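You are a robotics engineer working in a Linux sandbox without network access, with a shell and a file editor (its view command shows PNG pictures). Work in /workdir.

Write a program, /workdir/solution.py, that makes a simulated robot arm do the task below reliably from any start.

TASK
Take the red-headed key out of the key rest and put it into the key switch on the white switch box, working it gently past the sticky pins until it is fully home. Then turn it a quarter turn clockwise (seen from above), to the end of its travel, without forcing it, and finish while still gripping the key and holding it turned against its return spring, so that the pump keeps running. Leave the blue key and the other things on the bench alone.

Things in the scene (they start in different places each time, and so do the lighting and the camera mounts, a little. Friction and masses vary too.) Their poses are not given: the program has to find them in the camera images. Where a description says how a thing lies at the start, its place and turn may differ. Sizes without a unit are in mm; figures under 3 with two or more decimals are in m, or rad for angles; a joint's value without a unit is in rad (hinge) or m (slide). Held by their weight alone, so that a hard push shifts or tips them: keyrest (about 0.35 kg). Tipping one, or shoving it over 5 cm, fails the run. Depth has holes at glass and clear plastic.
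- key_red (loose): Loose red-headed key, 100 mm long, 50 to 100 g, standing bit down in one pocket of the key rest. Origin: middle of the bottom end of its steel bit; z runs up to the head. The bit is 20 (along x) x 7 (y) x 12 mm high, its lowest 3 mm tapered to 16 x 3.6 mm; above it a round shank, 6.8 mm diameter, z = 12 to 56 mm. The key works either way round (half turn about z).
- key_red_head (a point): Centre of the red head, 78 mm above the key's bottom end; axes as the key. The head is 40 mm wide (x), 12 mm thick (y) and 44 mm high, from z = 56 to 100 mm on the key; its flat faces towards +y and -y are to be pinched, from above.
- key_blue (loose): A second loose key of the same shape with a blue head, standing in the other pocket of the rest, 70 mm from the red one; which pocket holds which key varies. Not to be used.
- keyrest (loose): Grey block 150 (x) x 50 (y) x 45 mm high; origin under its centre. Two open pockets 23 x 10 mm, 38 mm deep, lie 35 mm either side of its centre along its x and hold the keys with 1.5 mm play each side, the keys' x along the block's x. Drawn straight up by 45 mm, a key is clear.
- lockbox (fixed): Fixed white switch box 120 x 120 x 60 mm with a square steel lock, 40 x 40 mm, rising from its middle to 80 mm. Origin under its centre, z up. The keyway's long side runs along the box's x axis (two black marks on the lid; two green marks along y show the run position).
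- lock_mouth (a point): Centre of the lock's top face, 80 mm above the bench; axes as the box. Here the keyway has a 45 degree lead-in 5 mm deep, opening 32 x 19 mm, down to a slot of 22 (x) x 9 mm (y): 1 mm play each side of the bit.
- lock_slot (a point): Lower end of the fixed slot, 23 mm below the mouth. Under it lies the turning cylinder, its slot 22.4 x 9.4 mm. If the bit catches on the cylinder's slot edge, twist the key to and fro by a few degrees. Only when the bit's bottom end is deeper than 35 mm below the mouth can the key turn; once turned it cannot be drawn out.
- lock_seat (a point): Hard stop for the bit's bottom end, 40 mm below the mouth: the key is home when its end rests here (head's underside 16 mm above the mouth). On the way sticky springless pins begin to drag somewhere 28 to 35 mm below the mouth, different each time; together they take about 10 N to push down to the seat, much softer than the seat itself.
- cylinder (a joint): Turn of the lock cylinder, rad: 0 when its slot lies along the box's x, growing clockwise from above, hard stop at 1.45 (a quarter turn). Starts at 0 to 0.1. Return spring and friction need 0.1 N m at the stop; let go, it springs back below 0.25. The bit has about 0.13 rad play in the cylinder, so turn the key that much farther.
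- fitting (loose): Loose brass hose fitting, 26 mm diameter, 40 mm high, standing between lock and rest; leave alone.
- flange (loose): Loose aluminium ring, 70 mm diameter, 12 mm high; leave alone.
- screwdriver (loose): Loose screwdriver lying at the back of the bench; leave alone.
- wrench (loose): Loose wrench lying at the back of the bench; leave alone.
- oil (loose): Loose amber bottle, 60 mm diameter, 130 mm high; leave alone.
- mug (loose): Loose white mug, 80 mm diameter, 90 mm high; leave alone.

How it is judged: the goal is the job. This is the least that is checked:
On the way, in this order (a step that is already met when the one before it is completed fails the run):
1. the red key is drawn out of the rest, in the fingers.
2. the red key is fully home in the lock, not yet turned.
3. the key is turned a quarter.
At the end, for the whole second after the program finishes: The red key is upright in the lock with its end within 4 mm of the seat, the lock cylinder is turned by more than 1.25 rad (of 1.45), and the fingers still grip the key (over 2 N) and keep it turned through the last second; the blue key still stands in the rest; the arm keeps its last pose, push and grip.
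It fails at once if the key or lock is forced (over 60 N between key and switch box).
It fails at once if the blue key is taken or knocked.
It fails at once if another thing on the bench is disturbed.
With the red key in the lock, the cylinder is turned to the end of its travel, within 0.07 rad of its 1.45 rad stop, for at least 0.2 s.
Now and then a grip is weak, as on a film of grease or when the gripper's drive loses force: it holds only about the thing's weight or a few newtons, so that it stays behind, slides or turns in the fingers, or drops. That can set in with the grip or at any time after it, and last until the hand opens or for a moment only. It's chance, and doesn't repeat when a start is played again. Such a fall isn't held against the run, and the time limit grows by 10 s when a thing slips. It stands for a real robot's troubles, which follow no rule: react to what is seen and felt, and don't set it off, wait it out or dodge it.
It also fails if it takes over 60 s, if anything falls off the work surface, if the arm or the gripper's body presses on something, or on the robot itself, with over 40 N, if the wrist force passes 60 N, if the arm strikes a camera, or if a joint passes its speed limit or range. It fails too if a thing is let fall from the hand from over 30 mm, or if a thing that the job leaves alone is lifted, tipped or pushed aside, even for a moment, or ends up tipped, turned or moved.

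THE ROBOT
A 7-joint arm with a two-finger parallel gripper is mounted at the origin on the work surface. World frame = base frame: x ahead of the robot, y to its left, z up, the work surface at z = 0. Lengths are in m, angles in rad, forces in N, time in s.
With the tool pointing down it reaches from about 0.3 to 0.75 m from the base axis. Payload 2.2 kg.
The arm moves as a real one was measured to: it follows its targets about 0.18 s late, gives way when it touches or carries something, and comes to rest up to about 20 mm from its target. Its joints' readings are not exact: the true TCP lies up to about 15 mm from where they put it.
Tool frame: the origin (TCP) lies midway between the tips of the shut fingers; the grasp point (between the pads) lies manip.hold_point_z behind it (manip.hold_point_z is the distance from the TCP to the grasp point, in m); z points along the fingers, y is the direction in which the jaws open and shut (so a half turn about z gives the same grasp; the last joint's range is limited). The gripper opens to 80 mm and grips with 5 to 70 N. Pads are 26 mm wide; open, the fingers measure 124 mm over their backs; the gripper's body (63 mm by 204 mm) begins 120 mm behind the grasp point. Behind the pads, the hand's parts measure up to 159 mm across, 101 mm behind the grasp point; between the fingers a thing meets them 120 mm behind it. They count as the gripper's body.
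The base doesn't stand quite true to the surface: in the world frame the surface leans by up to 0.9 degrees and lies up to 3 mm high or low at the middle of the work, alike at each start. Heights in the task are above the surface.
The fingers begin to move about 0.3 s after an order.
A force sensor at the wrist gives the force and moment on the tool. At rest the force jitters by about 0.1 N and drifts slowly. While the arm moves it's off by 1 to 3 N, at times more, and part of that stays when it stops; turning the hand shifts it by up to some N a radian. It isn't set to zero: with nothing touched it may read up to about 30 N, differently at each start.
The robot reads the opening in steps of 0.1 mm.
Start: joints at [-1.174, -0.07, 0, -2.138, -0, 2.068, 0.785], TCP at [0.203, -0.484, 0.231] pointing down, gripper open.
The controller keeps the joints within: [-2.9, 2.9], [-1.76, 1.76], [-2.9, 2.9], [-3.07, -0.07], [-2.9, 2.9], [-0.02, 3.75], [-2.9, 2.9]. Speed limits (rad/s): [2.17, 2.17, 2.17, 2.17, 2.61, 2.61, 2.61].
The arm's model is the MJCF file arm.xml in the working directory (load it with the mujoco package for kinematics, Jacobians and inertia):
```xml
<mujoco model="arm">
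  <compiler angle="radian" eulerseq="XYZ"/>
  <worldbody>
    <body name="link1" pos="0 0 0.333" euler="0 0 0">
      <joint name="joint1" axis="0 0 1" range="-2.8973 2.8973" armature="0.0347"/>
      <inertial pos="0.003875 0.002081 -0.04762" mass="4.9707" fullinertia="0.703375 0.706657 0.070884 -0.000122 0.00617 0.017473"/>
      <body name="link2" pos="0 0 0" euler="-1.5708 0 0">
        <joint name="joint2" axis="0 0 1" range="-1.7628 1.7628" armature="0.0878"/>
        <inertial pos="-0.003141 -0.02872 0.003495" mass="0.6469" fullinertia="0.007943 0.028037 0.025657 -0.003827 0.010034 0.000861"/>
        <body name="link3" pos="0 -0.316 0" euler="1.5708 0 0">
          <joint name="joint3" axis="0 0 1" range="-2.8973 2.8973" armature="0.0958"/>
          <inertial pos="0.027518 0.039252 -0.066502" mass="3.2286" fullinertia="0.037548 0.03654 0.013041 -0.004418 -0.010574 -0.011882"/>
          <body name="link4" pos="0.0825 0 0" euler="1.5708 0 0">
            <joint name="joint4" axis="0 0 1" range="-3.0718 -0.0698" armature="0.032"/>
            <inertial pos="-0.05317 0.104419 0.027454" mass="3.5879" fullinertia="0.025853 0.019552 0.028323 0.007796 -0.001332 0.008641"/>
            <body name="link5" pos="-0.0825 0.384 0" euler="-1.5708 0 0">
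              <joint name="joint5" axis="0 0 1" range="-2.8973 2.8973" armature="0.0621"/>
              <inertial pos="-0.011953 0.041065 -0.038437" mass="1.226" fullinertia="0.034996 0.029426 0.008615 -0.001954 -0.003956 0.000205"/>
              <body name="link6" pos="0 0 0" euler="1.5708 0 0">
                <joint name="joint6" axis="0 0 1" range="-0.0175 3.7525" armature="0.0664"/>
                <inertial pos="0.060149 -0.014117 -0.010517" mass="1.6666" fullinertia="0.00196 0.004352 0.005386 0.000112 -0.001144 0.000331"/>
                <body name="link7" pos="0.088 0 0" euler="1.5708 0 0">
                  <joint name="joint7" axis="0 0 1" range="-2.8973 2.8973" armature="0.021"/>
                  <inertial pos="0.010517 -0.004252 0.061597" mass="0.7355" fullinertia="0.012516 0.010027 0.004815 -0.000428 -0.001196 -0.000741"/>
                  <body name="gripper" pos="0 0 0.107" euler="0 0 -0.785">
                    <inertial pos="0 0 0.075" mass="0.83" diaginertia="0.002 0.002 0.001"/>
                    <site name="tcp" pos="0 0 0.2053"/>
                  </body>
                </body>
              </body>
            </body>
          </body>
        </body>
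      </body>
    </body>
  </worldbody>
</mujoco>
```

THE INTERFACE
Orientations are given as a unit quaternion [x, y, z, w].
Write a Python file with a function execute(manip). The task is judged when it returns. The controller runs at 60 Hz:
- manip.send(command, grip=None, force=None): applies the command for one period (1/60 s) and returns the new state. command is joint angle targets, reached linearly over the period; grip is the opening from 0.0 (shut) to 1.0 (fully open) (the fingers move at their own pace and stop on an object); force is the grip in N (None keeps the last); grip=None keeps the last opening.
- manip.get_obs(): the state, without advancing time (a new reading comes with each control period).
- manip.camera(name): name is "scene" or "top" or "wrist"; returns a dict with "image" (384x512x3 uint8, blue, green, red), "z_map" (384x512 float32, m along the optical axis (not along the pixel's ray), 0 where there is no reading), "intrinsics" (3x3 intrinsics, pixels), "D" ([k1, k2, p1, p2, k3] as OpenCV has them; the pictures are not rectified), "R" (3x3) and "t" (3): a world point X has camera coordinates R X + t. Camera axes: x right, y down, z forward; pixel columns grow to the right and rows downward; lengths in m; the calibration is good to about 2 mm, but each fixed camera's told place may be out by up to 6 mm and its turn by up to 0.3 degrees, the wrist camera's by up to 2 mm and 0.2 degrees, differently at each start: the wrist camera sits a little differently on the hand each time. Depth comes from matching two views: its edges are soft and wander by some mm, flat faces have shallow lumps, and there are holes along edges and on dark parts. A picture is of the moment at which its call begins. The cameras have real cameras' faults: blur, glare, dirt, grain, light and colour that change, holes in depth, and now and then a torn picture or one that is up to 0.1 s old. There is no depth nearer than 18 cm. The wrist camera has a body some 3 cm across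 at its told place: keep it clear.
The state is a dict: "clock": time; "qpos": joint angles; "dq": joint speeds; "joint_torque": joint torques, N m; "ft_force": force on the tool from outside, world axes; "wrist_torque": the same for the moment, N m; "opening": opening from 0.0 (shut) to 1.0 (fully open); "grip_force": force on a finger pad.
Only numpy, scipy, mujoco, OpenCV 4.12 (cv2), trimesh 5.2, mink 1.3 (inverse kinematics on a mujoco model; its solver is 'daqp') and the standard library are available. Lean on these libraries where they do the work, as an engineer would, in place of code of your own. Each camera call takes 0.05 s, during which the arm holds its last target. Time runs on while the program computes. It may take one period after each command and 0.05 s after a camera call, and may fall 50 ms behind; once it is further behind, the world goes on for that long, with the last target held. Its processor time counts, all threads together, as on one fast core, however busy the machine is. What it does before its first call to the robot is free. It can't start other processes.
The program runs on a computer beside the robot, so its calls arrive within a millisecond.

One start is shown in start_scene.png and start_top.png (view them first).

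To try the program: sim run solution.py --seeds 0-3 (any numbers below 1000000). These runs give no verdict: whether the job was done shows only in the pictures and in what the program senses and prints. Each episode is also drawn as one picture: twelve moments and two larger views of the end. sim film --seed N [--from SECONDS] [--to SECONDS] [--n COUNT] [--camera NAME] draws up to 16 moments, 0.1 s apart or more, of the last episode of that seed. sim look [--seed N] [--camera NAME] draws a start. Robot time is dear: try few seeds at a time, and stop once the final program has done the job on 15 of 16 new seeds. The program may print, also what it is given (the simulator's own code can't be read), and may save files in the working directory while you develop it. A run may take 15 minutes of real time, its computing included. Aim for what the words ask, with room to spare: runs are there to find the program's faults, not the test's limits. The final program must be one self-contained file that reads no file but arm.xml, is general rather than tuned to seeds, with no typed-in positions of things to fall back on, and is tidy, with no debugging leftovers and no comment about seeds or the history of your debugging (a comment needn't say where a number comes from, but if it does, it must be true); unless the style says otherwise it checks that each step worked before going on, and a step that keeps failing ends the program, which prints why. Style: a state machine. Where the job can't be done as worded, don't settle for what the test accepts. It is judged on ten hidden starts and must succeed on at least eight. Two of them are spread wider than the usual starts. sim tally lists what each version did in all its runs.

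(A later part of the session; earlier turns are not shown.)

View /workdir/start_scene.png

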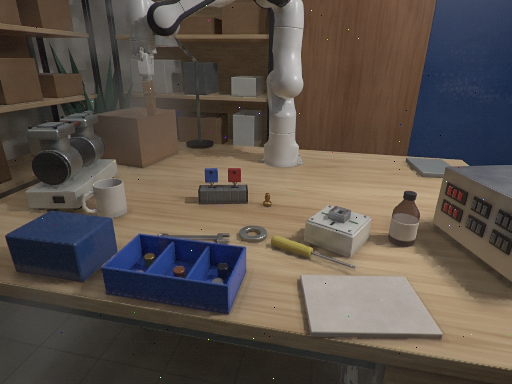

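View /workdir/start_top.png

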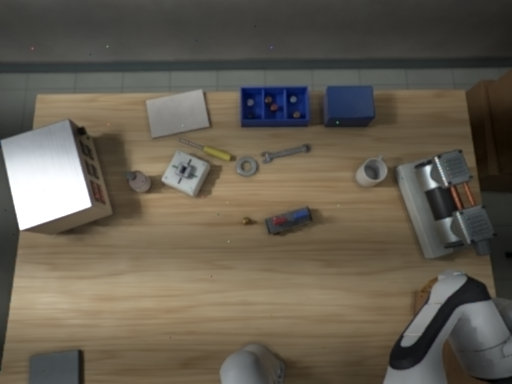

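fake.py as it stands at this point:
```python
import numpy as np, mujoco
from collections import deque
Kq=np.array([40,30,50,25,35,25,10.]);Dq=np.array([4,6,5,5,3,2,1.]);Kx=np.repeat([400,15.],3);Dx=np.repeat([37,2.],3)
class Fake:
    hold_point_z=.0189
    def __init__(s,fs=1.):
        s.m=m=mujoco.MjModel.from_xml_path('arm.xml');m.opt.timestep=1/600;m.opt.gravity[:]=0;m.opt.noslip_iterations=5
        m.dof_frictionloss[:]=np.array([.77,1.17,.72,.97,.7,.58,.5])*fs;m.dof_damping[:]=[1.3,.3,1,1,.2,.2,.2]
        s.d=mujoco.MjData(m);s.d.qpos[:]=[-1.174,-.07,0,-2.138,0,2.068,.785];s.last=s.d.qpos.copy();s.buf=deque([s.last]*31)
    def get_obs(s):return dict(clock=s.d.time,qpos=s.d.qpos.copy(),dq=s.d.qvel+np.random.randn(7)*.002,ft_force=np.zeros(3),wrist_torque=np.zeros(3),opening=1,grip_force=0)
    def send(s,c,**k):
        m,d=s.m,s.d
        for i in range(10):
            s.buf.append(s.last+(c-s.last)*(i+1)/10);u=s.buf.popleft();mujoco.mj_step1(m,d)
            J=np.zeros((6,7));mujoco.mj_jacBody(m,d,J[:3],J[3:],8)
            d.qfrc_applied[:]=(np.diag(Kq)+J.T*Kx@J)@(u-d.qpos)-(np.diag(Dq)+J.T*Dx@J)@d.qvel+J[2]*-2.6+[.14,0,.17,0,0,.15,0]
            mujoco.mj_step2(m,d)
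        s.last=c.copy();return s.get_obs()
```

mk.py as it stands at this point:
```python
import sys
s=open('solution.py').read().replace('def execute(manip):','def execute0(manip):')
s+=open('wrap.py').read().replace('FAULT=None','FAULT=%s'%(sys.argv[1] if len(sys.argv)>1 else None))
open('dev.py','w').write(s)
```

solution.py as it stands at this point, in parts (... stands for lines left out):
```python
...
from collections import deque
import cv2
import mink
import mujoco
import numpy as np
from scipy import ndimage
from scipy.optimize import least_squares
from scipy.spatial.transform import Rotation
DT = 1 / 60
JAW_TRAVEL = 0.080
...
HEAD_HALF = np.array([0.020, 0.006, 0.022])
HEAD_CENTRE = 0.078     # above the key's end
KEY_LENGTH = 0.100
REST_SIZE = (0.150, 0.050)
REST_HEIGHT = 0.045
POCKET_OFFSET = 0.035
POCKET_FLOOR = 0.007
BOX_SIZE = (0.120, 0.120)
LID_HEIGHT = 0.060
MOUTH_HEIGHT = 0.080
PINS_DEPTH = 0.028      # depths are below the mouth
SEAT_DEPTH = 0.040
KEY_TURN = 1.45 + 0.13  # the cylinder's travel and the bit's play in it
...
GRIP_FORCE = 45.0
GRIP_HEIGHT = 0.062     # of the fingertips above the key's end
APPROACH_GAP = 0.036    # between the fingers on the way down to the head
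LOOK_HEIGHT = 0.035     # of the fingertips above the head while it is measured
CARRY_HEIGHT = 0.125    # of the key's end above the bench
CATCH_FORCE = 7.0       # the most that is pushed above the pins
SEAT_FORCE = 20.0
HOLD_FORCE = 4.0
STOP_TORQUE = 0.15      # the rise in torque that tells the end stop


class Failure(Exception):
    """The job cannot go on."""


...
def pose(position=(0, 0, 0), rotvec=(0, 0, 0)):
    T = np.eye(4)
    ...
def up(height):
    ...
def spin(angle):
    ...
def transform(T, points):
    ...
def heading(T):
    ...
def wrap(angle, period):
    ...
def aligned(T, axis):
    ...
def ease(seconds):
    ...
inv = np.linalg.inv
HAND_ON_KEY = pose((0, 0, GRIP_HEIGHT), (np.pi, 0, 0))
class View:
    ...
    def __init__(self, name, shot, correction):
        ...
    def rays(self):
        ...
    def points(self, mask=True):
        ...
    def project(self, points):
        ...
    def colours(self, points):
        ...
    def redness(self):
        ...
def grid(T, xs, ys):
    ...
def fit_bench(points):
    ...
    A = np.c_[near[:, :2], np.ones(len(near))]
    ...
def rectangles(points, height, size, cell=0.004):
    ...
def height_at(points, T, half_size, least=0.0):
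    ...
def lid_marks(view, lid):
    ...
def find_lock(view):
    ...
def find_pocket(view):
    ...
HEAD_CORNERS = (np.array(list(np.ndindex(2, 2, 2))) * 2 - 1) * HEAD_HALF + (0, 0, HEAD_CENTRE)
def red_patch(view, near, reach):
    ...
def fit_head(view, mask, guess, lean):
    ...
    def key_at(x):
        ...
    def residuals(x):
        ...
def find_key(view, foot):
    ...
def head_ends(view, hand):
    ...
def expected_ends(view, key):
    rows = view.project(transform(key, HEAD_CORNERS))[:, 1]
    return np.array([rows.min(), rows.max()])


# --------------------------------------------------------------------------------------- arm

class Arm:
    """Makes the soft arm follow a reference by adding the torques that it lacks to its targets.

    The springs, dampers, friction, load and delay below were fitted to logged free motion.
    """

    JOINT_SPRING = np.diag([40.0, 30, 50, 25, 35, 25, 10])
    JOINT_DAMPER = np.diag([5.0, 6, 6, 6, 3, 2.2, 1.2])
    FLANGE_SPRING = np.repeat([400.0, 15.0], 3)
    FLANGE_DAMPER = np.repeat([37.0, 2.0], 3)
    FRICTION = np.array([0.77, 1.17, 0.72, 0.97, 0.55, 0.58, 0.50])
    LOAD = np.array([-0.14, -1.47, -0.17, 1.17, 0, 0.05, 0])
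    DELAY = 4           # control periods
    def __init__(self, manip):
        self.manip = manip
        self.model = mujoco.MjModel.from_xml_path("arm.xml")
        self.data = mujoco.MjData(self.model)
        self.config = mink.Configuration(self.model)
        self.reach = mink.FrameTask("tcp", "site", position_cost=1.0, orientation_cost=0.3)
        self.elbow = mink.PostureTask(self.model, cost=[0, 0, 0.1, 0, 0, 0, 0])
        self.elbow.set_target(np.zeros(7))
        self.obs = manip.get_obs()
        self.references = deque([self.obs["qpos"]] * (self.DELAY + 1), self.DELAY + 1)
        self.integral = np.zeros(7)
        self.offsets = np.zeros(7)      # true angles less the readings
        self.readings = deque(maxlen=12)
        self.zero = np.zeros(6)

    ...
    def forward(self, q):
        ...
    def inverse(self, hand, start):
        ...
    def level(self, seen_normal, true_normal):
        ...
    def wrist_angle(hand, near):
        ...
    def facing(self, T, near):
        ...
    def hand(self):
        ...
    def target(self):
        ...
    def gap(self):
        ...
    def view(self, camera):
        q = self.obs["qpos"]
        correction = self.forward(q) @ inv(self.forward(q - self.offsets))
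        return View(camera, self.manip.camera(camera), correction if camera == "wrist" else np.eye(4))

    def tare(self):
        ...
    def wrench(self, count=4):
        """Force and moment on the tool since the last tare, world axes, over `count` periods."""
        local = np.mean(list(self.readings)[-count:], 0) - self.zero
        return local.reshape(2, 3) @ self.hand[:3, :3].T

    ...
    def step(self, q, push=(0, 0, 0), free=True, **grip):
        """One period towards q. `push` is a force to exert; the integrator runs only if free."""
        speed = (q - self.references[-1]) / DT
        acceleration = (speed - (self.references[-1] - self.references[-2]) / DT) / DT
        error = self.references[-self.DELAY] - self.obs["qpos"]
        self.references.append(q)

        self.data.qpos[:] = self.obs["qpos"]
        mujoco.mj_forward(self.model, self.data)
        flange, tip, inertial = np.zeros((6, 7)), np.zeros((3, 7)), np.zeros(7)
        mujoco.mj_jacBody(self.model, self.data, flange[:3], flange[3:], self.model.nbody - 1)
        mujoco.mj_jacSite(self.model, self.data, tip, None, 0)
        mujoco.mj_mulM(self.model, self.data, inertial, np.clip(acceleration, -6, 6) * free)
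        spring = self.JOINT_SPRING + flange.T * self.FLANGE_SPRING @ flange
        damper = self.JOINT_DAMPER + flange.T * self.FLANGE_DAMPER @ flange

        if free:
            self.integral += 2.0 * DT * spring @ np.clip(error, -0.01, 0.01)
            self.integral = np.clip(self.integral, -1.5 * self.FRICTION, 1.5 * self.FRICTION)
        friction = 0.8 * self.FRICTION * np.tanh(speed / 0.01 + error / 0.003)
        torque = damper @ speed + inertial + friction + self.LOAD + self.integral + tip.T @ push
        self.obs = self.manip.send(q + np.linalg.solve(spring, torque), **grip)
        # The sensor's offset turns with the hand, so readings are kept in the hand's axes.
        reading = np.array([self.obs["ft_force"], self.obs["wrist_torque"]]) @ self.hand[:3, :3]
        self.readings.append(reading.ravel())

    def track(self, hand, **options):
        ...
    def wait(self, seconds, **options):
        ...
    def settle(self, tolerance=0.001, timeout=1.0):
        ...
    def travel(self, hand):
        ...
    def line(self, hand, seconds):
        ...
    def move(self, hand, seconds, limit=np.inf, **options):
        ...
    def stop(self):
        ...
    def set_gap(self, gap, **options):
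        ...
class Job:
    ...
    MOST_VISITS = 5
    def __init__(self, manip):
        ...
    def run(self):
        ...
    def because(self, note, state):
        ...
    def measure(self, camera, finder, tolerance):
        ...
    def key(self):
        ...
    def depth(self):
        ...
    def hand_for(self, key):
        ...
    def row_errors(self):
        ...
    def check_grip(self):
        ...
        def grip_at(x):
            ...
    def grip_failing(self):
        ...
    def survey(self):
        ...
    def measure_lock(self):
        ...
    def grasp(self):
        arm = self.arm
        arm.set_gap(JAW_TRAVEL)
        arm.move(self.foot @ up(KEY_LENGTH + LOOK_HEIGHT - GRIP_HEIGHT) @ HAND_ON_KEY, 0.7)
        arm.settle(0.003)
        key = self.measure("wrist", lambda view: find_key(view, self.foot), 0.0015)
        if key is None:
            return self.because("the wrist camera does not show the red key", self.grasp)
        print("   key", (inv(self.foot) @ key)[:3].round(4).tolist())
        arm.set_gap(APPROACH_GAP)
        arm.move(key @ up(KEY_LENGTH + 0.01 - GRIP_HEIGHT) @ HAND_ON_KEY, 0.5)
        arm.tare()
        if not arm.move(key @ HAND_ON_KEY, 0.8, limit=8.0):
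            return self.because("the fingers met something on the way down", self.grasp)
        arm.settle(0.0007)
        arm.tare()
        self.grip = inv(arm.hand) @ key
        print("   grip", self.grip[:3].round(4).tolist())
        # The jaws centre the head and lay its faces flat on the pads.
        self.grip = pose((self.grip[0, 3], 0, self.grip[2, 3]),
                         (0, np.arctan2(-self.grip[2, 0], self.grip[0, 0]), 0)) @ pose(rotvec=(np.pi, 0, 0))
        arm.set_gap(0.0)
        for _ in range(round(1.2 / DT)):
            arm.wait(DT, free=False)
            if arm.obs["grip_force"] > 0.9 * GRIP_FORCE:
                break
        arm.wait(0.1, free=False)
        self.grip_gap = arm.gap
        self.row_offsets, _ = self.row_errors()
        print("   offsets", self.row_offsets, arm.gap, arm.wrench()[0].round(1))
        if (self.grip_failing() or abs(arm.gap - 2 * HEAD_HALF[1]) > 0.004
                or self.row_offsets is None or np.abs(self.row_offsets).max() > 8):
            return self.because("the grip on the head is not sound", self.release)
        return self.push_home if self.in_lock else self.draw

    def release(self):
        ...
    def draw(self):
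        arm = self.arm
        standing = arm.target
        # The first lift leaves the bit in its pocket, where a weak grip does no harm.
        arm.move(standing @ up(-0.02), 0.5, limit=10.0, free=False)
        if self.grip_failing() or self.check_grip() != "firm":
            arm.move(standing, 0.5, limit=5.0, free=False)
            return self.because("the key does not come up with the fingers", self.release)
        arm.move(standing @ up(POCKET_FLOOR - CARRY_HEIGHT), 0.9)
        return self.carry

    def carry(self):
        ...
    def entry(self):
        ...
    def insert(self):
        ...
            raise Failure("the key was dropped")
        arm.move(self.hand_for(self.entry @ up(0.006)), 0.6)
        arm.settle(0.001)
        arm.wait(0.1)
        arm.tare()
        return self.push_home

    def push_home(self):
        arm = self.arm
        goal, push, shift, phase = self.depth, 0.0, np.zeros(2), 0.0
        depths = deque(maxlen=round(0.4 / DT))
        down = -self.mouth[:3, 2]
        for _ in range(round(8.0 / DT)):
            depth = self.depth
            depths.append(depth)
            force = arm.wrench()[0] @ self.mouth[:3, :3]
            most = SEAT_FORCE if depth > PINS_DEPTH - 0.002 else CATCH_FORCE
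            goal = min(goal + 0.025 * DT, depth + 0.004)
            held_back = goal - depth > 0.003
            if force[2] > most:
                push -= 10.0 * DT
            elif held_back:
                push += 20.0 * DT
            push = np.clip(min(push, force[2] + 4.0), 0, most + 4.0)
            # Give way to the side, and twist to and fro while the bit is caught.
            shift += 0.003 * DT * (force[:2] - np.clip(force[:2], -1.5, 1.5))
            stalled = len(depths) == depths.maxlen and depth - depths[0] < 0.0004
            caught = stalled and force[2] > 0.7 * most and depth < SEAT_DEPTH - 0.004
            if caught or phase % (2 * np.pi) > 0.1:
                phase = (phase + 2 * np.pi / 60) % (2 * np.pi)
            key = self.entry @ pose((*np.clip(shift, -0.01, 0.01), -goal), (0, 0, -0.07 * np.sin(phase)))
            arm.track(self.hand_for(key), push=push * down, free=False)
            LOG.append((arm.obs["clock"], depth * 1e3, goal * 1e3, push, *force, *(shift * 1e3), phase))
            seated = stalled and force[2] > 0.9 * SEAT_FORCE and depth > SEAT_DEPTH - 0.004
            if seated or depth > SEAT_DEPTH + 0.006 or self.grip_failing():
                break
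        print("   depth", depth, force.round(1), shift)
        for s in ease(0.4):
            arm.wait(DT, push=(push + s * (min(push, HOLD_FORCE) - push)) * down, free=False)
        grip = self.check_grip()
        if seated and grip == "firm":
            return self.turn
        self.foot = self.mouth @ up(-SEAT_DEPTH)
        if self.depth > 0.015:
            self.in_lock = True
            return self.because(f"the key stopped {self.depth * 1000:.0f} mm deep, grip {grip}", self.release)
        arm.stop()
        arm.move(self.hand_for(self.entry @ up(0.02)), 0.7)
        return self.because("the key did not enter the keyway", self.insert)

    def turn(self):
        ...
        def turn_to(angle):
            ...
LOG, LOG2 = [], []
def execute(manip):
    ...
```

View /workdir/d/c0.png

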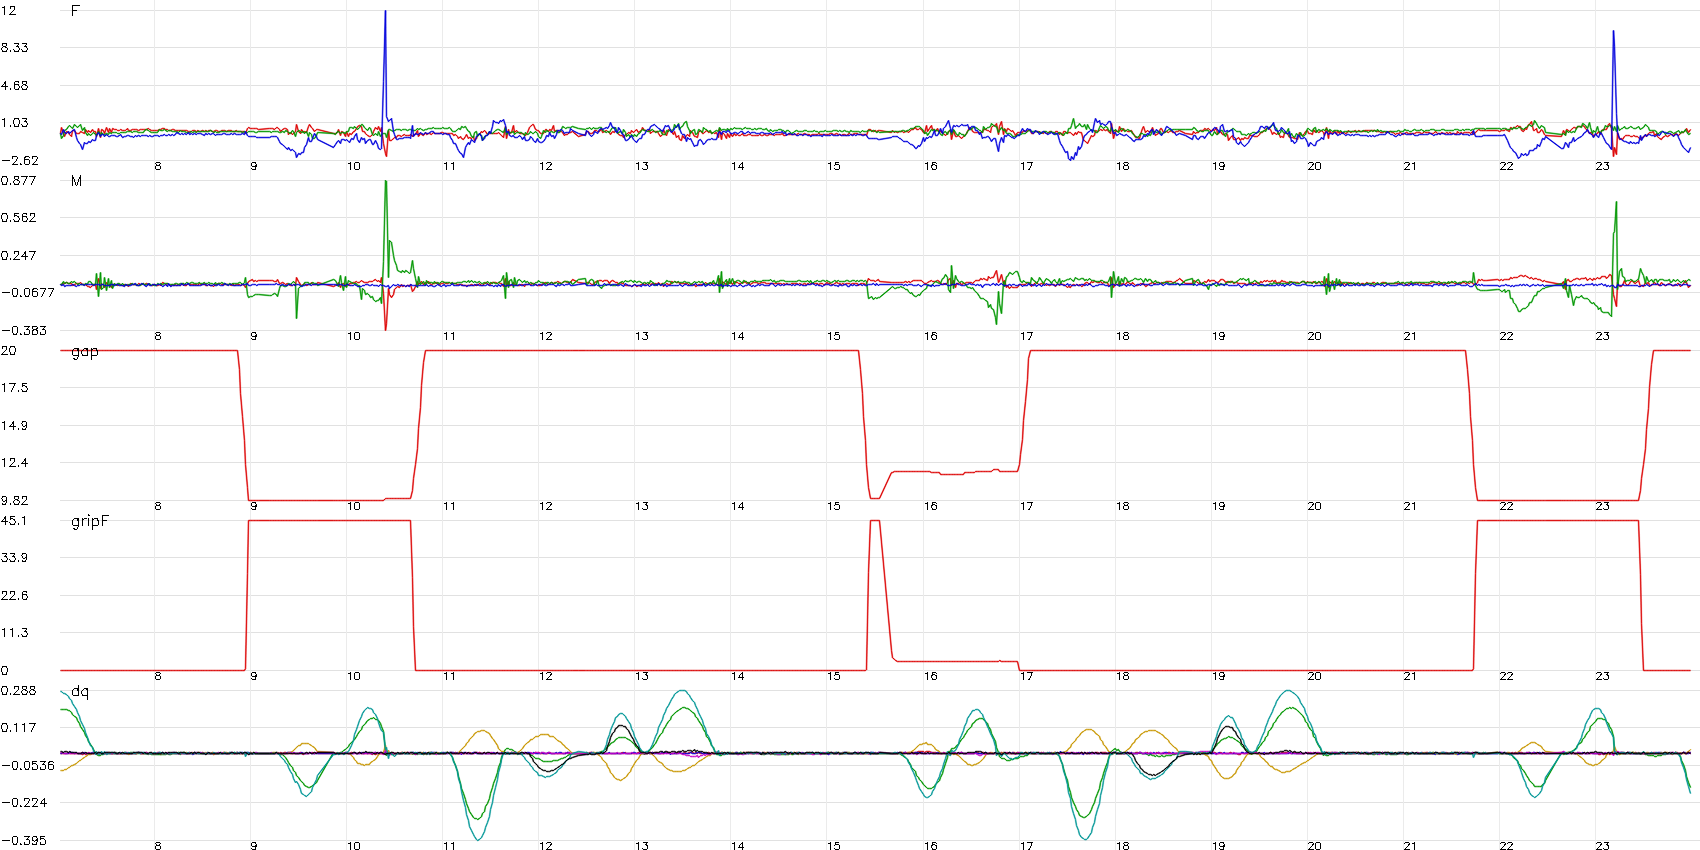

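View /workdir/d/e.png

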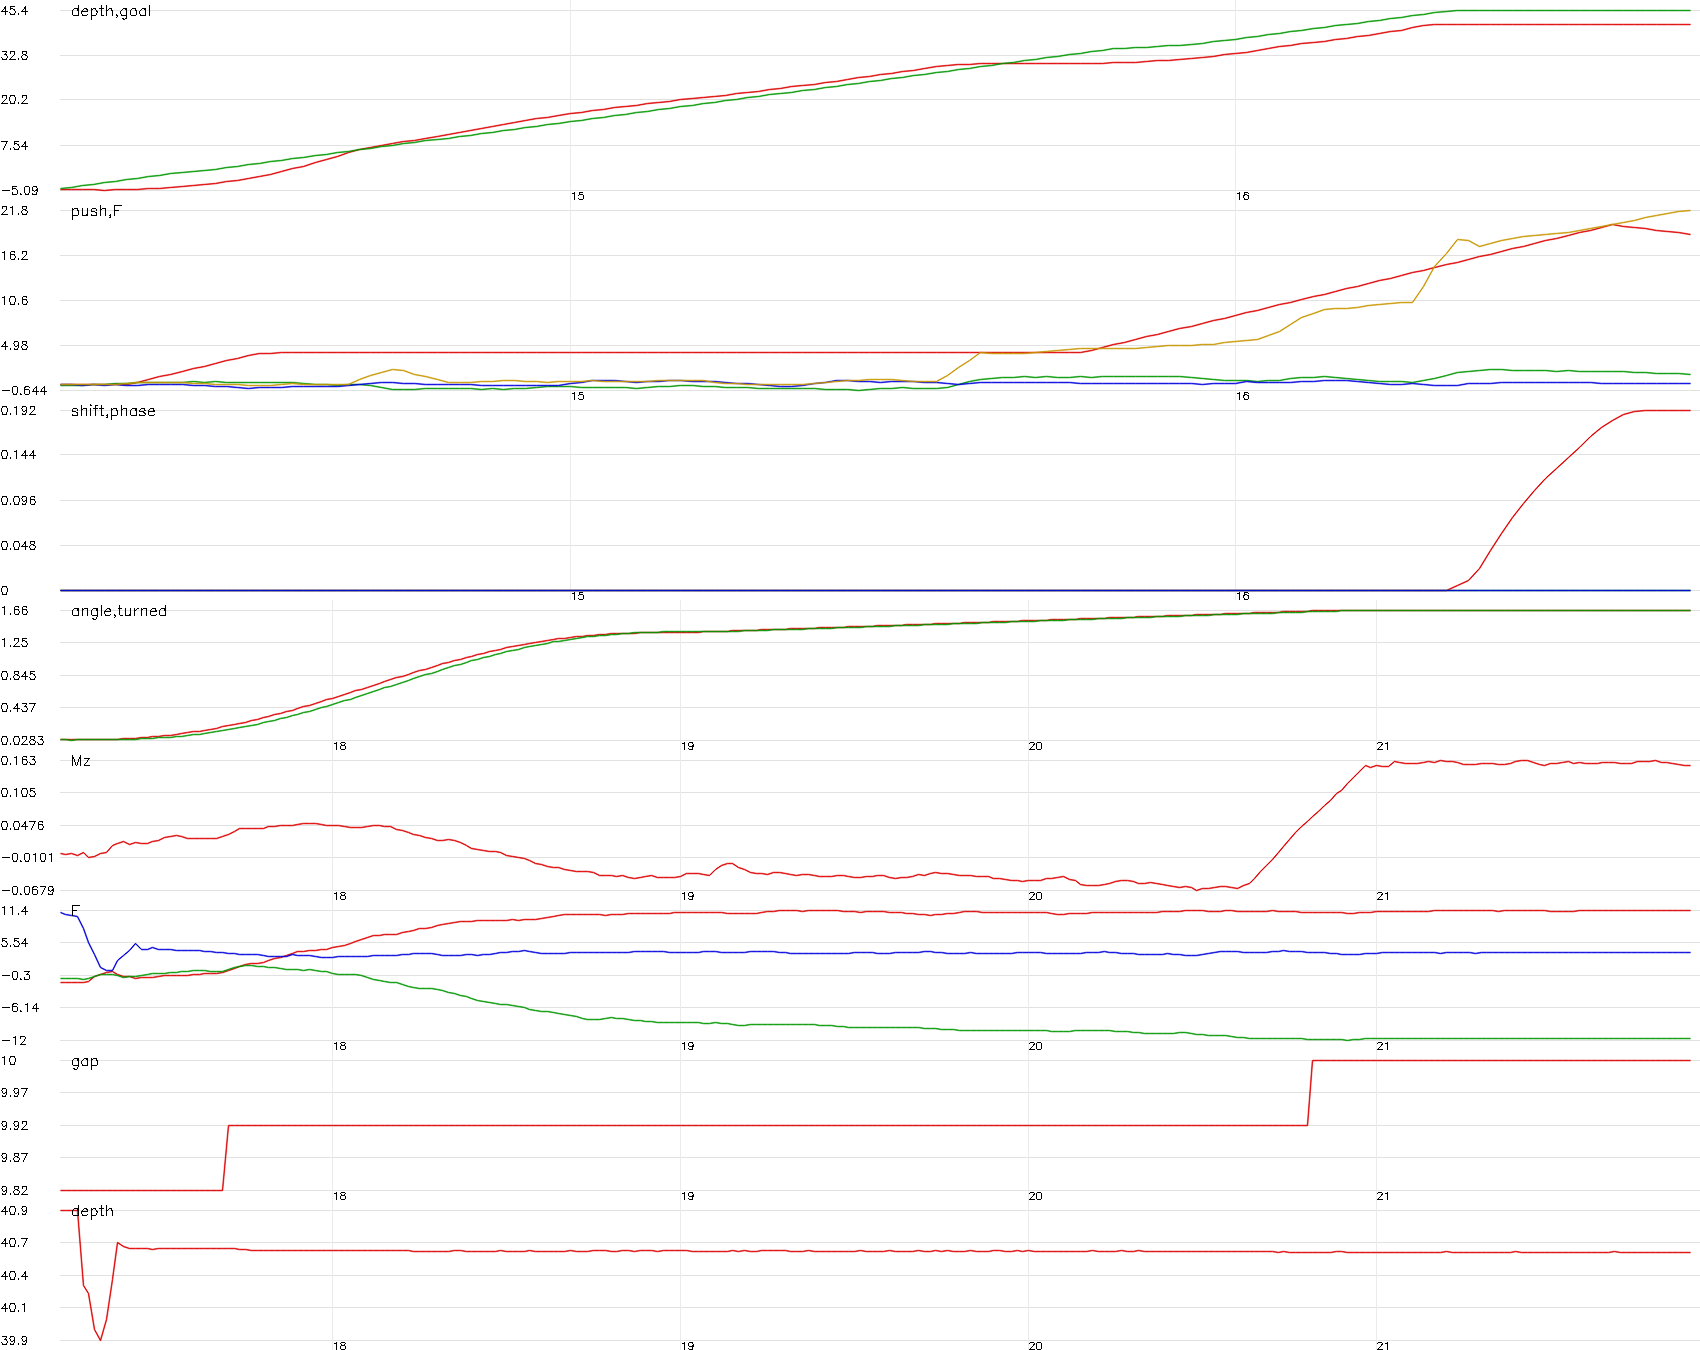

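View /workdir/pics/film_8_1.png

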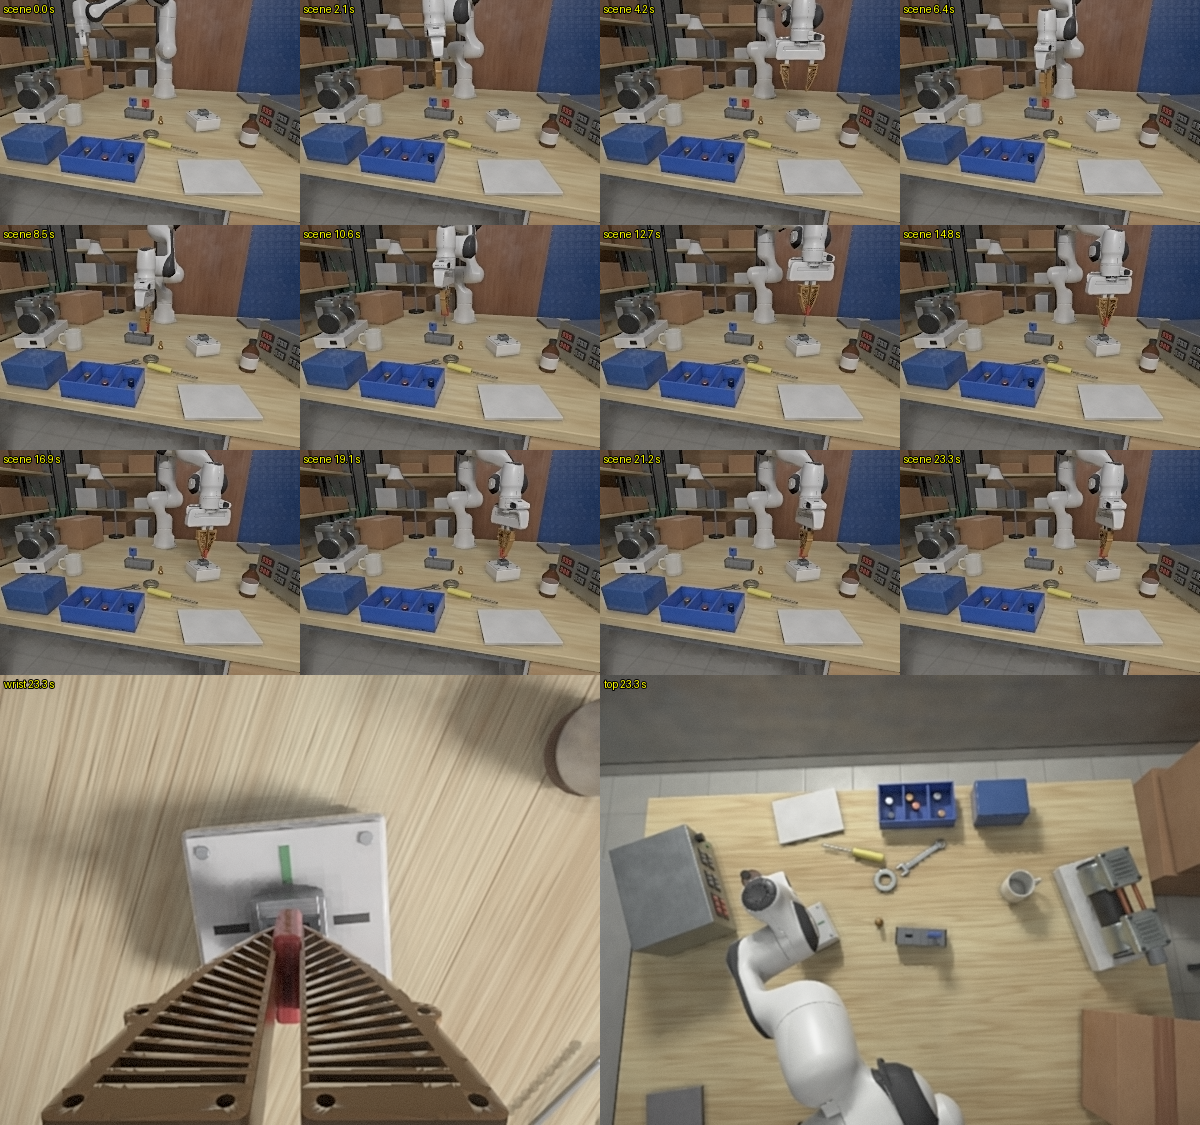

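```bash
cd /workdir; python - <<'E'
import pickle,numpy as np
from solution import *
from fake import Fake
np.set_printoptions(precision=2,suppress=True,linewidth=170)
a=Arm(Fake())
log,pics,L1,L2=pickle.load(open('d/r_6074.pkl','rb'))
for l in log[::45]:
    q=l['qpos'];h=a.forward(q);a.data.qvel[:]=0;mujoco.mj_forward(a.model,a.data)
    print('%.1f'%l['clock'],'%.2f'%heading(h),l['ft_force'],l['wrist_torque'],l['joint_torque']-a.data.qfrc_bias)
E
```

```text
0.1 -1.17 [  2.36 -15.11  -6.84] [ 0.03 -0.    0.01] [ 0.29 -0.52  0.33  0.23  0.04  0.04  0.  ]
1.0 -0.88 [  3.19 -14.47  -6.94] [-0.03  0.13 -0.07] [ 2.78 -0.08  1.78  1.86 -0.06  0.58 -0.67]
1.7 0.77 [ 1.83 -9.56 -7.17] [-0.29  0.01 -0.14] [ 2.07 -0.84  1.04  1.56 -0.17  0.43 -0.68]
2.5 2.78 [ -3.21 -11.23  -6.67] [-0.09 -0.27  0.2 ] [-0.21 -0.81 -0.78  2.02 -0.45  0.68 -0.52]
3.2 -2.69 [ -2.6  -13.83  -6.73] [ 0.   -0.25  0.24] [-0.15 -0.58 -0.48  2.34 -0.71  0.73 -0.46]
4.2 -2.99 [ -3.42 -12.04  -6.65] [ 0.05 -0.27  0.24] [-2.67 -3.87 -1.41 -0.07 -0.9   0.71  0.77]
4.9 1.65 [-2.   -8.77 -7.21] [-0.36  0.06 -0.04] [ 0.86 -1.74  1.66  0.35 -0.94  0.66  0.35]
5.7 1.46 [-0.31 -8.19 -6.66] [-0.2   0.06 -0.04] [ 0.89  0.69  0.6  -0.34 -0.95  0.55 -0.54]
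6.5 1.48 [-0.45 -8.   -6.69] [-0.18  0.05 -0.04] [-0.76  0.05  0.16  0.5  -0.94  0.61  0.42]
7.3 1.48 [-0.61 -8.53 -7.35] [-0.2   0.06 -0.04] [-0.52 -0.95  0.16  0.41 -0.95  0.65  0.48]
8.0 1.47 [-0.46 -7.76 -6.53] [-0.2   0.05 -0.04] [-0.48 -2.41  0.06  0.58 -0.93 -0.35  0.52]
8.8 1.47 [-0.57 -7.85 -6.57] [-0.19  0.05 -0.04] [-0.61 -2.31  0.01  0.46 -0.94 -0.54  0.52]
9.6 1.47 [ 0.06 -7.74 -8.36] [-0.21 -0.27 -0.04] [-0.19 -4.21  0.05  2.73 -0.45 -0.73  0.28]
10.5 1.47 [-0.15 -8.87 -8.3 ] [-0.19  0.07 -0.05] [ 0.98 -2.98  0.57  2.69  0.13 -0.39 -0.22]
11.4 1.57 [-0.75 -8.52 -6.7 ] [-0.31  0.09 -0.05] [ 2.63  0.29  2.04  2.86  0.69  0.08 -0.8 ]
12.1 -3.12 [ -2.76 -11.15  -8.36] [ 0.04 -0.22  0.24] [-0.3  -1.59 -0.85  2.25  0.68 -0.36 -0.42]
13.0 -2.73 [ -2.77 -14.03  -6.15] [-0.04 -0.22  0.22] [-0.62  0.89  0.15 -0.5   0.71  0.78  0.5 ]
13.7 -2.74 [ -2.87 -14.07  -7.26] [-0.04 -0.21  0.22] [-0.7  -3.23 -0.12  1.82  0.76  0.75  0.52]
14.5 -2.74 [ -3.04 -13.57  -7.35] [-0.03 -0.23  0.23] [-0.64 -0.06 -0.12  0.    0.75  0.73  0.49]
15.2 -2.74 [ -2.43 -13.93  -7.3 ] [ 0.07 -0.46  0.24] [-0.64 -0.27 -0.13 -0.11  0.66  0.52  0.55]
16.0 -2.74 [ -3.13 -14.32  -1.73] [-0.06 -0.27  0.23] [-0.64  2.7  -0.16 -2.1   0.68  0.32  0.51]
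16.7 -2.74 [ -3.75 -14.34  14.61] [-0.26  0.07  0.23] [-0.58 10.11 -0.13 -7.67  0.69 -0.83  0.57]
17.6 -2.79 [ -3.94 -13.35  -3.26] [0.1  0.05 0.24] [-0.4   0.46 -0.03  0.73  0.6  -0.33  0.61]
18.3 2.66 [-3.29 -9.94 -4.38] [ 0.05 -0.14  0.25] [-0.17  0.57  0.14  0.88  0.57 -0.24  0.62]
19.1 2.19 [-3.23 -9.24 -3.53] [-0.09  0.1   0.18] [-0.19  0.54  0.11  0.85  0.64 -0.17 -0.32]
19.8 2.08 [-3.04 -8.98 -3.74] [-0.15  0.12  0.18] [-0.31  0.6  -0.01  0.91  0.63 -0.17  0.58]
20.6 1.97 [-2.61 -8.63 -3.6 ] [-0.14  0.16  0.17] [-0.28  0.62 -0.02  0.86  0.62 -0.16  0.63]
21.3 1.91 [-2.56 -8.22 -3.64] [-0.07  0.17  0.38] [-0.35  0.64 -0.03  0.93  0.69 -0.17  0.55]
```

```bash
cd /workdir; python - <<'E'
s=open('solution.py').read()
def R(a,b):
    global s
    assert s.count(a)==1,(s.count(a),a)
    s=s.replace(a,b)
def between(a,b,new):
    global s
    i=s.index(a);j=s.index(b,i);s=s[:i]+new+s[j:]
R("0.97, 0.55, 0.58","0.97, 0.75, 0.58")
R('''        q = self.obs["qpos"]
        correction''','''        self.obs = self.manip.get_obs()
        q = self.obs["qpos"]
        correction''')
R('''        local = np.mean(list(self.readings)[-count:], 0) - self.zero
        return local.reshape(2, 3) @ self.hand[:3, :3].T
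''','''        return np.mean(list(self.readings)[-count:], 0) - self.zero
''')
R("self.zero = np.zeros(6)","self.zero = np.zeros((2, 3))")
between("        # The sensor's offset turns","\n    def track",'''        self.readings.append((self.obs["ft_force"], self.obs["wrist_torque"]))
''')
R("STOP_TORQUE = 0.15      # the rise in torque that tells the end stop","STOP_TORQUE = 0.10      # the sudden rise in torque that tells the end stop")
R("arm.move(standing, 0.5, limit=5.0, free=False)","arm.move(standing, 0.9, limit=3.0, free=False)")
R('''        if self.grip_failing() or self.check_grip() != "firm":
''','''        arm.wait(0.1, free=False)
        if self.grip_failing() or self.check_grip() != "firm":
''')
R('''        return self.push_home if self.in_lock else self.draw
''','''        return self.straighten if self.in_lock else self.draw
''')
between("    def push_home(self):","LOG, LOG2",'''    def straighten(self):
        """Stands a key that was gripped anew in the lock upright."""
        self.arm.move(self.hand_for(aligned(self.key, self.mouth[:3, 2])), 0.5, limit=10.0, free=False)
        return self.push_home

    def push_home(self):
        arm = self.arm
        start = arm.target @ self.grip
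        first = goal = -(inv(self.mouth) @ start)[2, 3]
        push, shift, twist_phase, seated = 0.0, np.zeros(2), 0, False
        depths = deque(maxlen=round(0.4 / DT))
        for _ in range(round(8.0 / DT)):
            depth = self.depth
            depths.append(depth)
            force = arm.wrench()[0] @ start[:3, :3]
            most = SEAT_FORCE if depth > PINS_DEPTH - 0.002 else CATCH_FORCE
            stalled = len(depths) == depths.maxlen and depth - depths[0] < 0.0005
            seated = stalled and force[2] > 0.9 * SEAT_FORCE and depth > SEAT_DEPTH - 0.003
            if seated or depth > SEAT_DEPTH + 0.006 or (depth > 0.02 and self.grip_failing()):
                break
            # The reference stays just ahead of the key, and the push grows while the key is held up.
            goal = min(goal + 0.02 * DT, depth + 0.004)
            if force[2] > most or goal - depth < 0.001:
                push -= 10.0 * DT
            elif goal - depth > 0.003:
                push += 15.0 * DT
            push = np.clip(min(push, force[2] + 4.0), 0, most + 4.0)
            # Give way to the side, and twist to and fro while the bit is caught.
            shift += 0.003 * DT * (force[:2] - np.clip(force[:2], -2.0, 2.0))
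            shift = np.clip(shift, -0.008, 0.008)
            if twist_phase or (stalled and force[2] > 0.8 * most and depth < SEAT_DEPTH - 0.003):
                twist_phase = (twist_phase + 1) % 60
            twist = -0.08 * np.sin(twist_phase / 60 * 2 * np.pi)
            key = start @ pose((*shift, first - goal), (0, 0, twist))
            arm.track(self.hand_for(key), push=-push * start[:3, 2], free=False)
            LOG.append((arm.obs["clock"], depth * 1e3, goal * 1e3, push, *force, *(shift * 1e3), twist))
        print("   depth", round(depth, 4), force.round(1), shift.round(4))
        arm.stop()
        for s in ease(0.3):
            arm.wait(DT, push=(s * max(push - HOLD_FORCE, 0) - push) * start[:3, 2], free=False)
        grip = self.check_grip()
        if seated and grip == "firm":
            return self.turn
        if self.depth > 0.015:
            self.in_lock, self.foot = True, self.entry @ up(-min(self.depth, SEAT_DEPTH))
            return self.because(f"the key is not held home (grip {grip})", self.release)
        arm.move(self.hand_for(self.entry @ up(0.02)), 0.7)
        return self.because("the key did not enter the keyway", self.insert)

    def turn(self):
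        arm = self.arm
        axis = self.mouth[:3, 2]
        pivot = aligned(self.key, axis)
        hand_on_pivot = inv(pivot) @ arm.target
        start = angle = -heading(inv(self.mouth) @ pivot)
        torques = deque(maxlen=round(0.35 / DT))

        def turn_to(clockwise):
            arm.track(pivot @ spin(start - clockwise) @ hand_on_pivot,
                      push=-HOLD_FORCE * axis, free=False)
            torques.append(arm.wrench()[1] @ axis)
            LOG2.append((arm.obs["clock"], clockwise, -heading(inv(self.mouth) @ self.key), torques[-1], *arm.wrench()[0], arm.gap * 1e3, self.depth * 1e3))

        # Briskly over most of the travel, then creeping up to the stop. The torque reading drifts
        # as the hand turns, so only a sudden rise counts as meeting something.
        brisk = start + ease(2.0) * (KEY_TURN - 0.15 - start)
        creep = np.arange(brisk[-1], KEY_TURN + 0.25, 0.15 * DT)
        free_torque = None
        for angle in np.r_[brisk, creep]:
            turn_to(angle)
            rise = torques[-1] - min(torques)
            if rise > (STOP_TORQUE if angle > brisk[-1] else 3.5 * STOP_TORQUE):
                free_torque = min(torques)
            if free_torque is not None or self.grip_failing():
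                break
        if free_torque is not None and angle > KEY_TURN - 0.08:
            for _ in range(round(0.4 / DT)):
                turn_to(angle)
            grip = self.check_grip()
            turn_to(angle)
            print("   turned", angle, torques[-1] - free_torque)
            if (grip != "lost" and self.depth > SEAT_DEPTH - 0.004 and not self.grip_failing()
                    and torques[-1] - free_torque > STOP_TORQUE / 2):
                return None
        for s in ease(0.4 + 0.7 * angle):
            turn_to(angle + s * (0.1 - angle))
        self.in_lock, self.foot = True, self.mouth @ pose((0, 0, -SEAT_DEPTH), (0, 0, -0.1))
        return self.because(f"the key is not held at its stop (turned {angle:.2f} rad)", self.release)


''')
open('solution.py','w').write(s)
E
python mk.py; sim run dev.py --seeds 2-7
```

```text
seed 2: ran (20.48 s, 0.07 s of it while the program computed)
  peaks (forces smoothed over 0.04 s; joint_speed as a share of its limit): {'wrist_N': 20.88, 'joint_speed': 0.61}
  printed:
      0.0 s  survey
      0.3 s  measure_lock
       lock [ 0.          0.          0.          0.          0.02715501 -0.02427362
      0.        ] [[-0.9995, -0.0329, 0.0005, -0.0051], [0.0329, -0.9995, 0.0001, -0.0044], [0.0005, 0.0001, 1.0, 0.0012]]
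      3.1 s  grasp
       key [[0.9988, 0.0492, 0.0009, -0.0021], [-0.0492, 0.9988, -0.0016, 0.0019], [-0.001, 0.0015, 1.0, 0.0021]]
       grip [[1.0, -0.0022, 0.0013, -0.0008], [-0.0022, -1.0, 0.0009, -0.0004], [0.0013, -0.0009, -1.0, 0.0612]]
       offsets [ 0.87009021 -3.13699393] 0.009921987577639752 [ 0.  -0.1 -0.1]
      7.2 s  draw
       rows [-0.2  0.4] 0.009921987577639752 44.999179000892155
      8.8 s  carry
       rows [-0.4 -0. ] 0.009921987577639752 44.999105154226825
     10.4 s  insert
       rows [0.3 0.5] 0.009921987577639752 44.999109068091585
     11.5 s  push_home
       depth 0.0412 [-1.5  1.1 20.2] [0. 0.]
       rows [0.2 0.7] 0.009921987577639752 44.9981894149559
     15.0 s  turn
       rows [0.1 0.5] 0.01002534161490683 45.083251746324464
       turned 1.6549999999999954 0.15782374397002613
    done: the key is home, turned and held
    tag 8003
seed 3: ran (29.18 s, 0.08 s of it while the program computed)
  peaks (forces smoothed over 0.04 s; joint_speed as a share of its limit): {'wrist_N': 19.9, 'joint_speed': 0.74}
  printed:
      0.0 s  survey
      0.3 s  measure_lock
       lock [ 0.          0.          0.          0.          0.02145167 -0.02828785
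      0.        ] [[0.9994, 0.0341, -0.0003, -0.0], [-0.0341, 0.9994, 0.0001, -0.0018], [0.0003, -0.0001, 1.0, 0.0048]]
      5.0 s  grasp
       key [[1.0, 0.0073, 0.0009, 0.0016], [-0.0073, 1.0, -0.0039, -0.0011], [-0.0009, 0.0039, 1.0, 0.0034]]
       grip [[1.0, 0.0022, 0.0005, -0.0008], [0.0022, -1.0, 0.0018, -0.0009], [0.0005, -0.0018, -1.0, 0.0612]]
       offsets [ 0.66775667 -3.90782205] 0.009921987577639752 [ 0.3 -0.1 -0.4]
      9.0 s  draw
             the key does not come up with the fingers
     10.6 s  release
     11.8 s  grasp
       key [[0.9999, 0.004, 0.0146, 0.0012], [-0.004, 1.0, -0.0026, -0.0007], [-0.0146, 0.0025, 0.9999, 0.0034]]
       grip [[1.0, 0.0015, 0.0011, -0.0007], [0.0015, -1.0, 0.0016, -0.0009], [0.0011, -0.0016, -1.0, 0.0613]]
       offsets [ 1.50174557 -2.47056223] 0.00981863354037267 [ 0.5 -0.1 -0.2]
     15.8 s  draw
       rows [-0.2 -0. ] 0.00981863354037267 44.99960085377097
     17.5 s  carry
       rows [-0.1  0.1] 0.00981863354037267 44.99982912093401
     18.9 s  insert
       rows [-0.5  0.5] 0.00981863354037267 44.99984174966812
     20.1 s  push_home
       depth 0.0417 [ 0.9  0.5 19.4] [0. 0.]
       rows [-0.3  0.6] 0.00981863354037267 45.001571606844664
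     23.7 s  turn
       rows [-0.3  0.2] 0.00981863354037267 45.139749236404896
       turned 1.6524999999999954 0.15138656768525485
    done: the key is home, turned and held
    tag 7202
seed 4: ran (20.03 s)
  peaks (forces smoothed over 0.04 s; joint_speed as a share of its limit): {'wrist_N': 18.57, 'joint_speed': 0.59}
  printed:
      0.0 s  survey
      0.3 s  measure_lock
       lock [ 0.          0.          0.          0.          0.02183133 -0.02702666
      0.        ] [[-0.9997, -0.0247, 0.0002, 0.0053], [0.0247, -0.9997, 0.0001, 0.0006], [0.0002, 0.0001, 1.0, 0.0093]]
      3.0 s  grasp
       key [[0.9998, 0.016, 0.0094, 0.0014], [-0.016, 0.9999, -0.0003, -0.0036], [-0.0094, 0.0002, 1.0, 0.0111]]
       grip [[1.0, 0.0019, 0.0009, -0.0011], [0.0019, -1.0, 0.0021, -0.0012], [0.0009, -0.0021, -1.0, 0.0616]]
       offsets [-0.33036705 -4.71748074] 0.009921987577639752 [-0.1 -0.3  0.2]
      7.0 s  draw
       rows [-0.2  0.2] 0.009921987577639752 44.99850802189371
      8.7 s  carry
       rows [-0.7  0.2] 0.009921987577639752 44.999061247994376
     10.0 s  insert
       rows [-0.2  0.7] 0.009921987577639752 44.99903303122679
     11.2 s  push_home
       depth 0.0414 [-0.2  0.2 18. ] [0. 0.]
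       rows [-0.   0.8] 0.009921987577639752 44.999074280083704
     14.7 s  turn
       rows [-0.6  0.8] 0.01002534161490683 45.095118476814875
       turned 1.6524999999999954 0.14332995064417098
    done: the key is home, turned and held
    tag 595
seed 5: ran (44.77 s)
  peaks (forces smoothed over 0.04 s; joint_speed as a share of its limit): {'wrist_N': 20.65, 'joint_speed': 0.73}
  printed:
      0.0 s  survey
      0.3 s  measure_lock
       lock [ 0.          0.          0.          0.          0.02362681 -0.02620256
      0.        ] [[0.9995, 0.0312, -0.0002, 0.0001], [-0.0312, 0.9995, -0.0, -0.0001], [0.0002, 0.0, 1.0, 0.0064]]
      4.3 s  grasp
       key [[0.9997, 0.0247, 0.0051, 0.0008], [-0.0247, 0.9997, -0.0002, -0.0051], [-0.0051, 0.0001, 1.0, 0.007]]
       grip [[1.0, 0.001, 0.0011, -0.0004], [0.001, -1.0, 0.002, -0.0015], [0.0011, -0.002, -1.0, 0.0616]]
       offsets [ 0.7262859  -3.53677291] 0.009921987577639752 [-0.   0.  -0.1]
      8.3 s  draw
             the key does not come up with the fingers
      9.9 s  release
     11.2 s  grasp
       key [[0.9997, 0.0209, 0.0096, 0.0008], [-0.0209, 0.9998, 0.0003, -0.0039], [-0.0096, -0.0005, 1.0, 0.007]]
       grip [[1.0, 0.0014, 0.0012, -0.0008], [0.0013, -1.0, 0.002, -0.0015], [0.0012, -0.002, -1.0, 0.0615]]
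       offsets [ 0.92145524 -3.31524769] 0.00981863354037267 [-0.2 -0.  -0.3]
     15.2 s  draw
             the key does not come up with the fingers
     16.8 s  release
     18.0 s  grasp
       key [[0.9999, 0.0154, 0.0054, 0.0008], [-0.0154, 0.9999, 0.0007, -0.0039], [-0.0054, -0.0008, 1.0, 0.0072]]
       grip [[1.0, 0.0007, 0.0014, -0.0003], [0.0007, -1.0, 0.002, -0.0013], [0.0014, -0.002, -1.0, 0.0614]]
       offsets [ 0.78394845 -3.60111277] 0.00981863354037267 [ 0.2  0.  -0.3]
     22.0 s  draw
       rows [-0.3 -0.1] 0.00981863354037267 44.999877488193235
     23.7 s  carry
       rows [-0.1  0.1] 0.00981863354037267 45.002077736769635
     25.1 s  insert
       rows [-1.2  0.7] 0.00981863354037267 45.002066504572056
     26.1 s  push_home
       depth 0.0415 [ 1.2  0.7 20.2] [0. 0.]
       rows [-0.2  0.9] 0.00981863354037267 44.98966742160423
     29.7 s  turn
             the key is not held at its stop (turned 0.83 rad)
     31.9 s  release
     33.1 s  grasp
       key [[0.9998, 0.0175, 0.0092, -0.0002], [-0.0175, 0.9998, 0.0057, 0.0035], [-0.0091, -0.0058, 0.9999, -0.0007]]
       grip [[1.0, -0.0015, 0.0005, -0.0002], [-0.0015, -1.0, 0.0024, -0.0012], [0.0005, -0.0024, -1.0, 0.0612]]
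       offsets [ 1.18634203 -2.0345268 ] 0.009921987577639752 [ 1.6  2.9 -1.9]
     37.1 s  straighten
     37.6 s  push_home
       depth 0.0414 [ 1.5  0.  18.1] [0. 0.]
       rows [0.3 0.2] 0.009921987577639752 44.90859225538941
     39.4 s  turn
       rows [-0.6 -0.4] 0.009921987577639752 45.02157005653217
       turned 1.6574999999999953 0.1465702545428631
    done: the key is home, turned and held
    tag 247
seed 6: ran (20.82 s)
  peaks (forces smoothed over 0.04 s; joint_speed as a share of its limit): {'wrist_N': 20.86, 'joint_speed': 0.63}
  printed:
      0.0 s  survey
      0.3 s  measure_lock
       lock [ 0.          0.          0.          0.          0.01583317 -0.02243219
      0.        ] [[-0.9993, -0.0363, 0.0002, 0.0022], [0.0363, -0.9993, 0.0001, -0.0015], [0.0002, 0.0001, 1.0, 0.0088]]
      3.1 s  grasp
       key [[0.9975, 0.0693, 0.012, -0.0017], [-0.0695, 0.9973, 0.0219, -0.011], [-0.0104, -0.0227, 0.9997, 0.0123]]
       grip [[1.0, -0.0017, 0.001, -0.0011], [-0.0017, -1.0, 0.0017, -0.001], [0.001, -0.0017, -1.0, 0.0616]]
       offsets [-1.2611688  -5.78996489] 0.009921987577639752 [-0.4 -0.  -0.1]
      7.1 s  draw
       rows [-0.2  0.2] 0.009921987577639752 44.984290301799774
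      8.8 s  carry
       rows [-0.6  0.5] 0.009921987577639752 44.98648948967457
     10.2 s  insert
       rows [-0.1  1.1] 0.009921987577639752 44.9865547567606
     11.8 s  push_home
       depth 0.0415 [-2.6  0.9 21.5] [-0.0008  0.    ]
       rows [0.7 1.2] 0.009921987577639752 44.99537251889706
     15.5 s  turn
       rows [0.  1.2] 0.009921987577639752 45.0429604947567
       turned 1.6474999999999955 0.15068316271293658
    done: the key is home, turned and held
    tag 253
seed 7: ran (21.15 s)
  peaks (forces smoothed over 0.04 s; joint_speed as a share of its limit): {'wrist_N': 20.15, 'joint_speed': 0.73}
  printed:
      0.0 s  survey
      0.3 s  measure_lock
       lock [ 0.          0.          0.          0.          0.02088034 -0.02574678
      0.        ] [[0.9997, 0.0257, -0.0003, -0.0047], [-0.0257, 0.9997, -0.0, -0.0011], [0.0003, 0.0, 1.0, 0.0063]]
      4.1 s  grasp
       key [[0.9995, 0.0319, 0.0058, -0.0034], [-0.0319, 0.9995, -0.0018, -0.0015], [-0.0059, 0.0016, 1.0, 0.0063]]
       grip [[1.0, 0.0013, -0.0003, 0.0002], [0.0013, -1.0, 0.0019, -0.001], [-0.0003, -0.0019, -1.0, 0.0613]]
       offsets [ 0.10614794 -3.64105574] 0.009921987577639752 [ 0.2  0.1 -0.2]
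      8.1 s  draw
       rows [-0.3  0. ] 0.009921987577639752 44.999083019793034
      9.8 s  carry
       rows [-0.   0.1] 0.009921987577639752 44.99924249947071
     10.9 s  insert
       rows [-0.1  0.4] 0.009921987577639752 44.999086037278175
     12.1 s  push_home
       depth 0.0412 [ 0.6  1.5 19.8] [0. 0.]
       rows [-0.3  0.3] 0.009921987577639752 45.00521688602099
     15.8 s  turn
       rows [0.1 0.4] 0.01002534161490683 45.101777608892206
       turned 1.6549999999999954 0.14640888522474332
    done: the key is home, turned and held
    tag 6553
seed 2 drawn, picture: /workdir/pics/film_14_2.png
seed 3 drawn, picture: /workdir/pics/film_14_3.png
seed 4 drawn, picture: /workdir/pics/film_14_4.png
seed 5 drawn, picture: /workdir/pics/film_14_5.png
seed 6 drawn, picture: /workdir/pics/film_14_6.png
seed 7 drawn, picture: /workdir/pics/film_14_7.png
6 run
```

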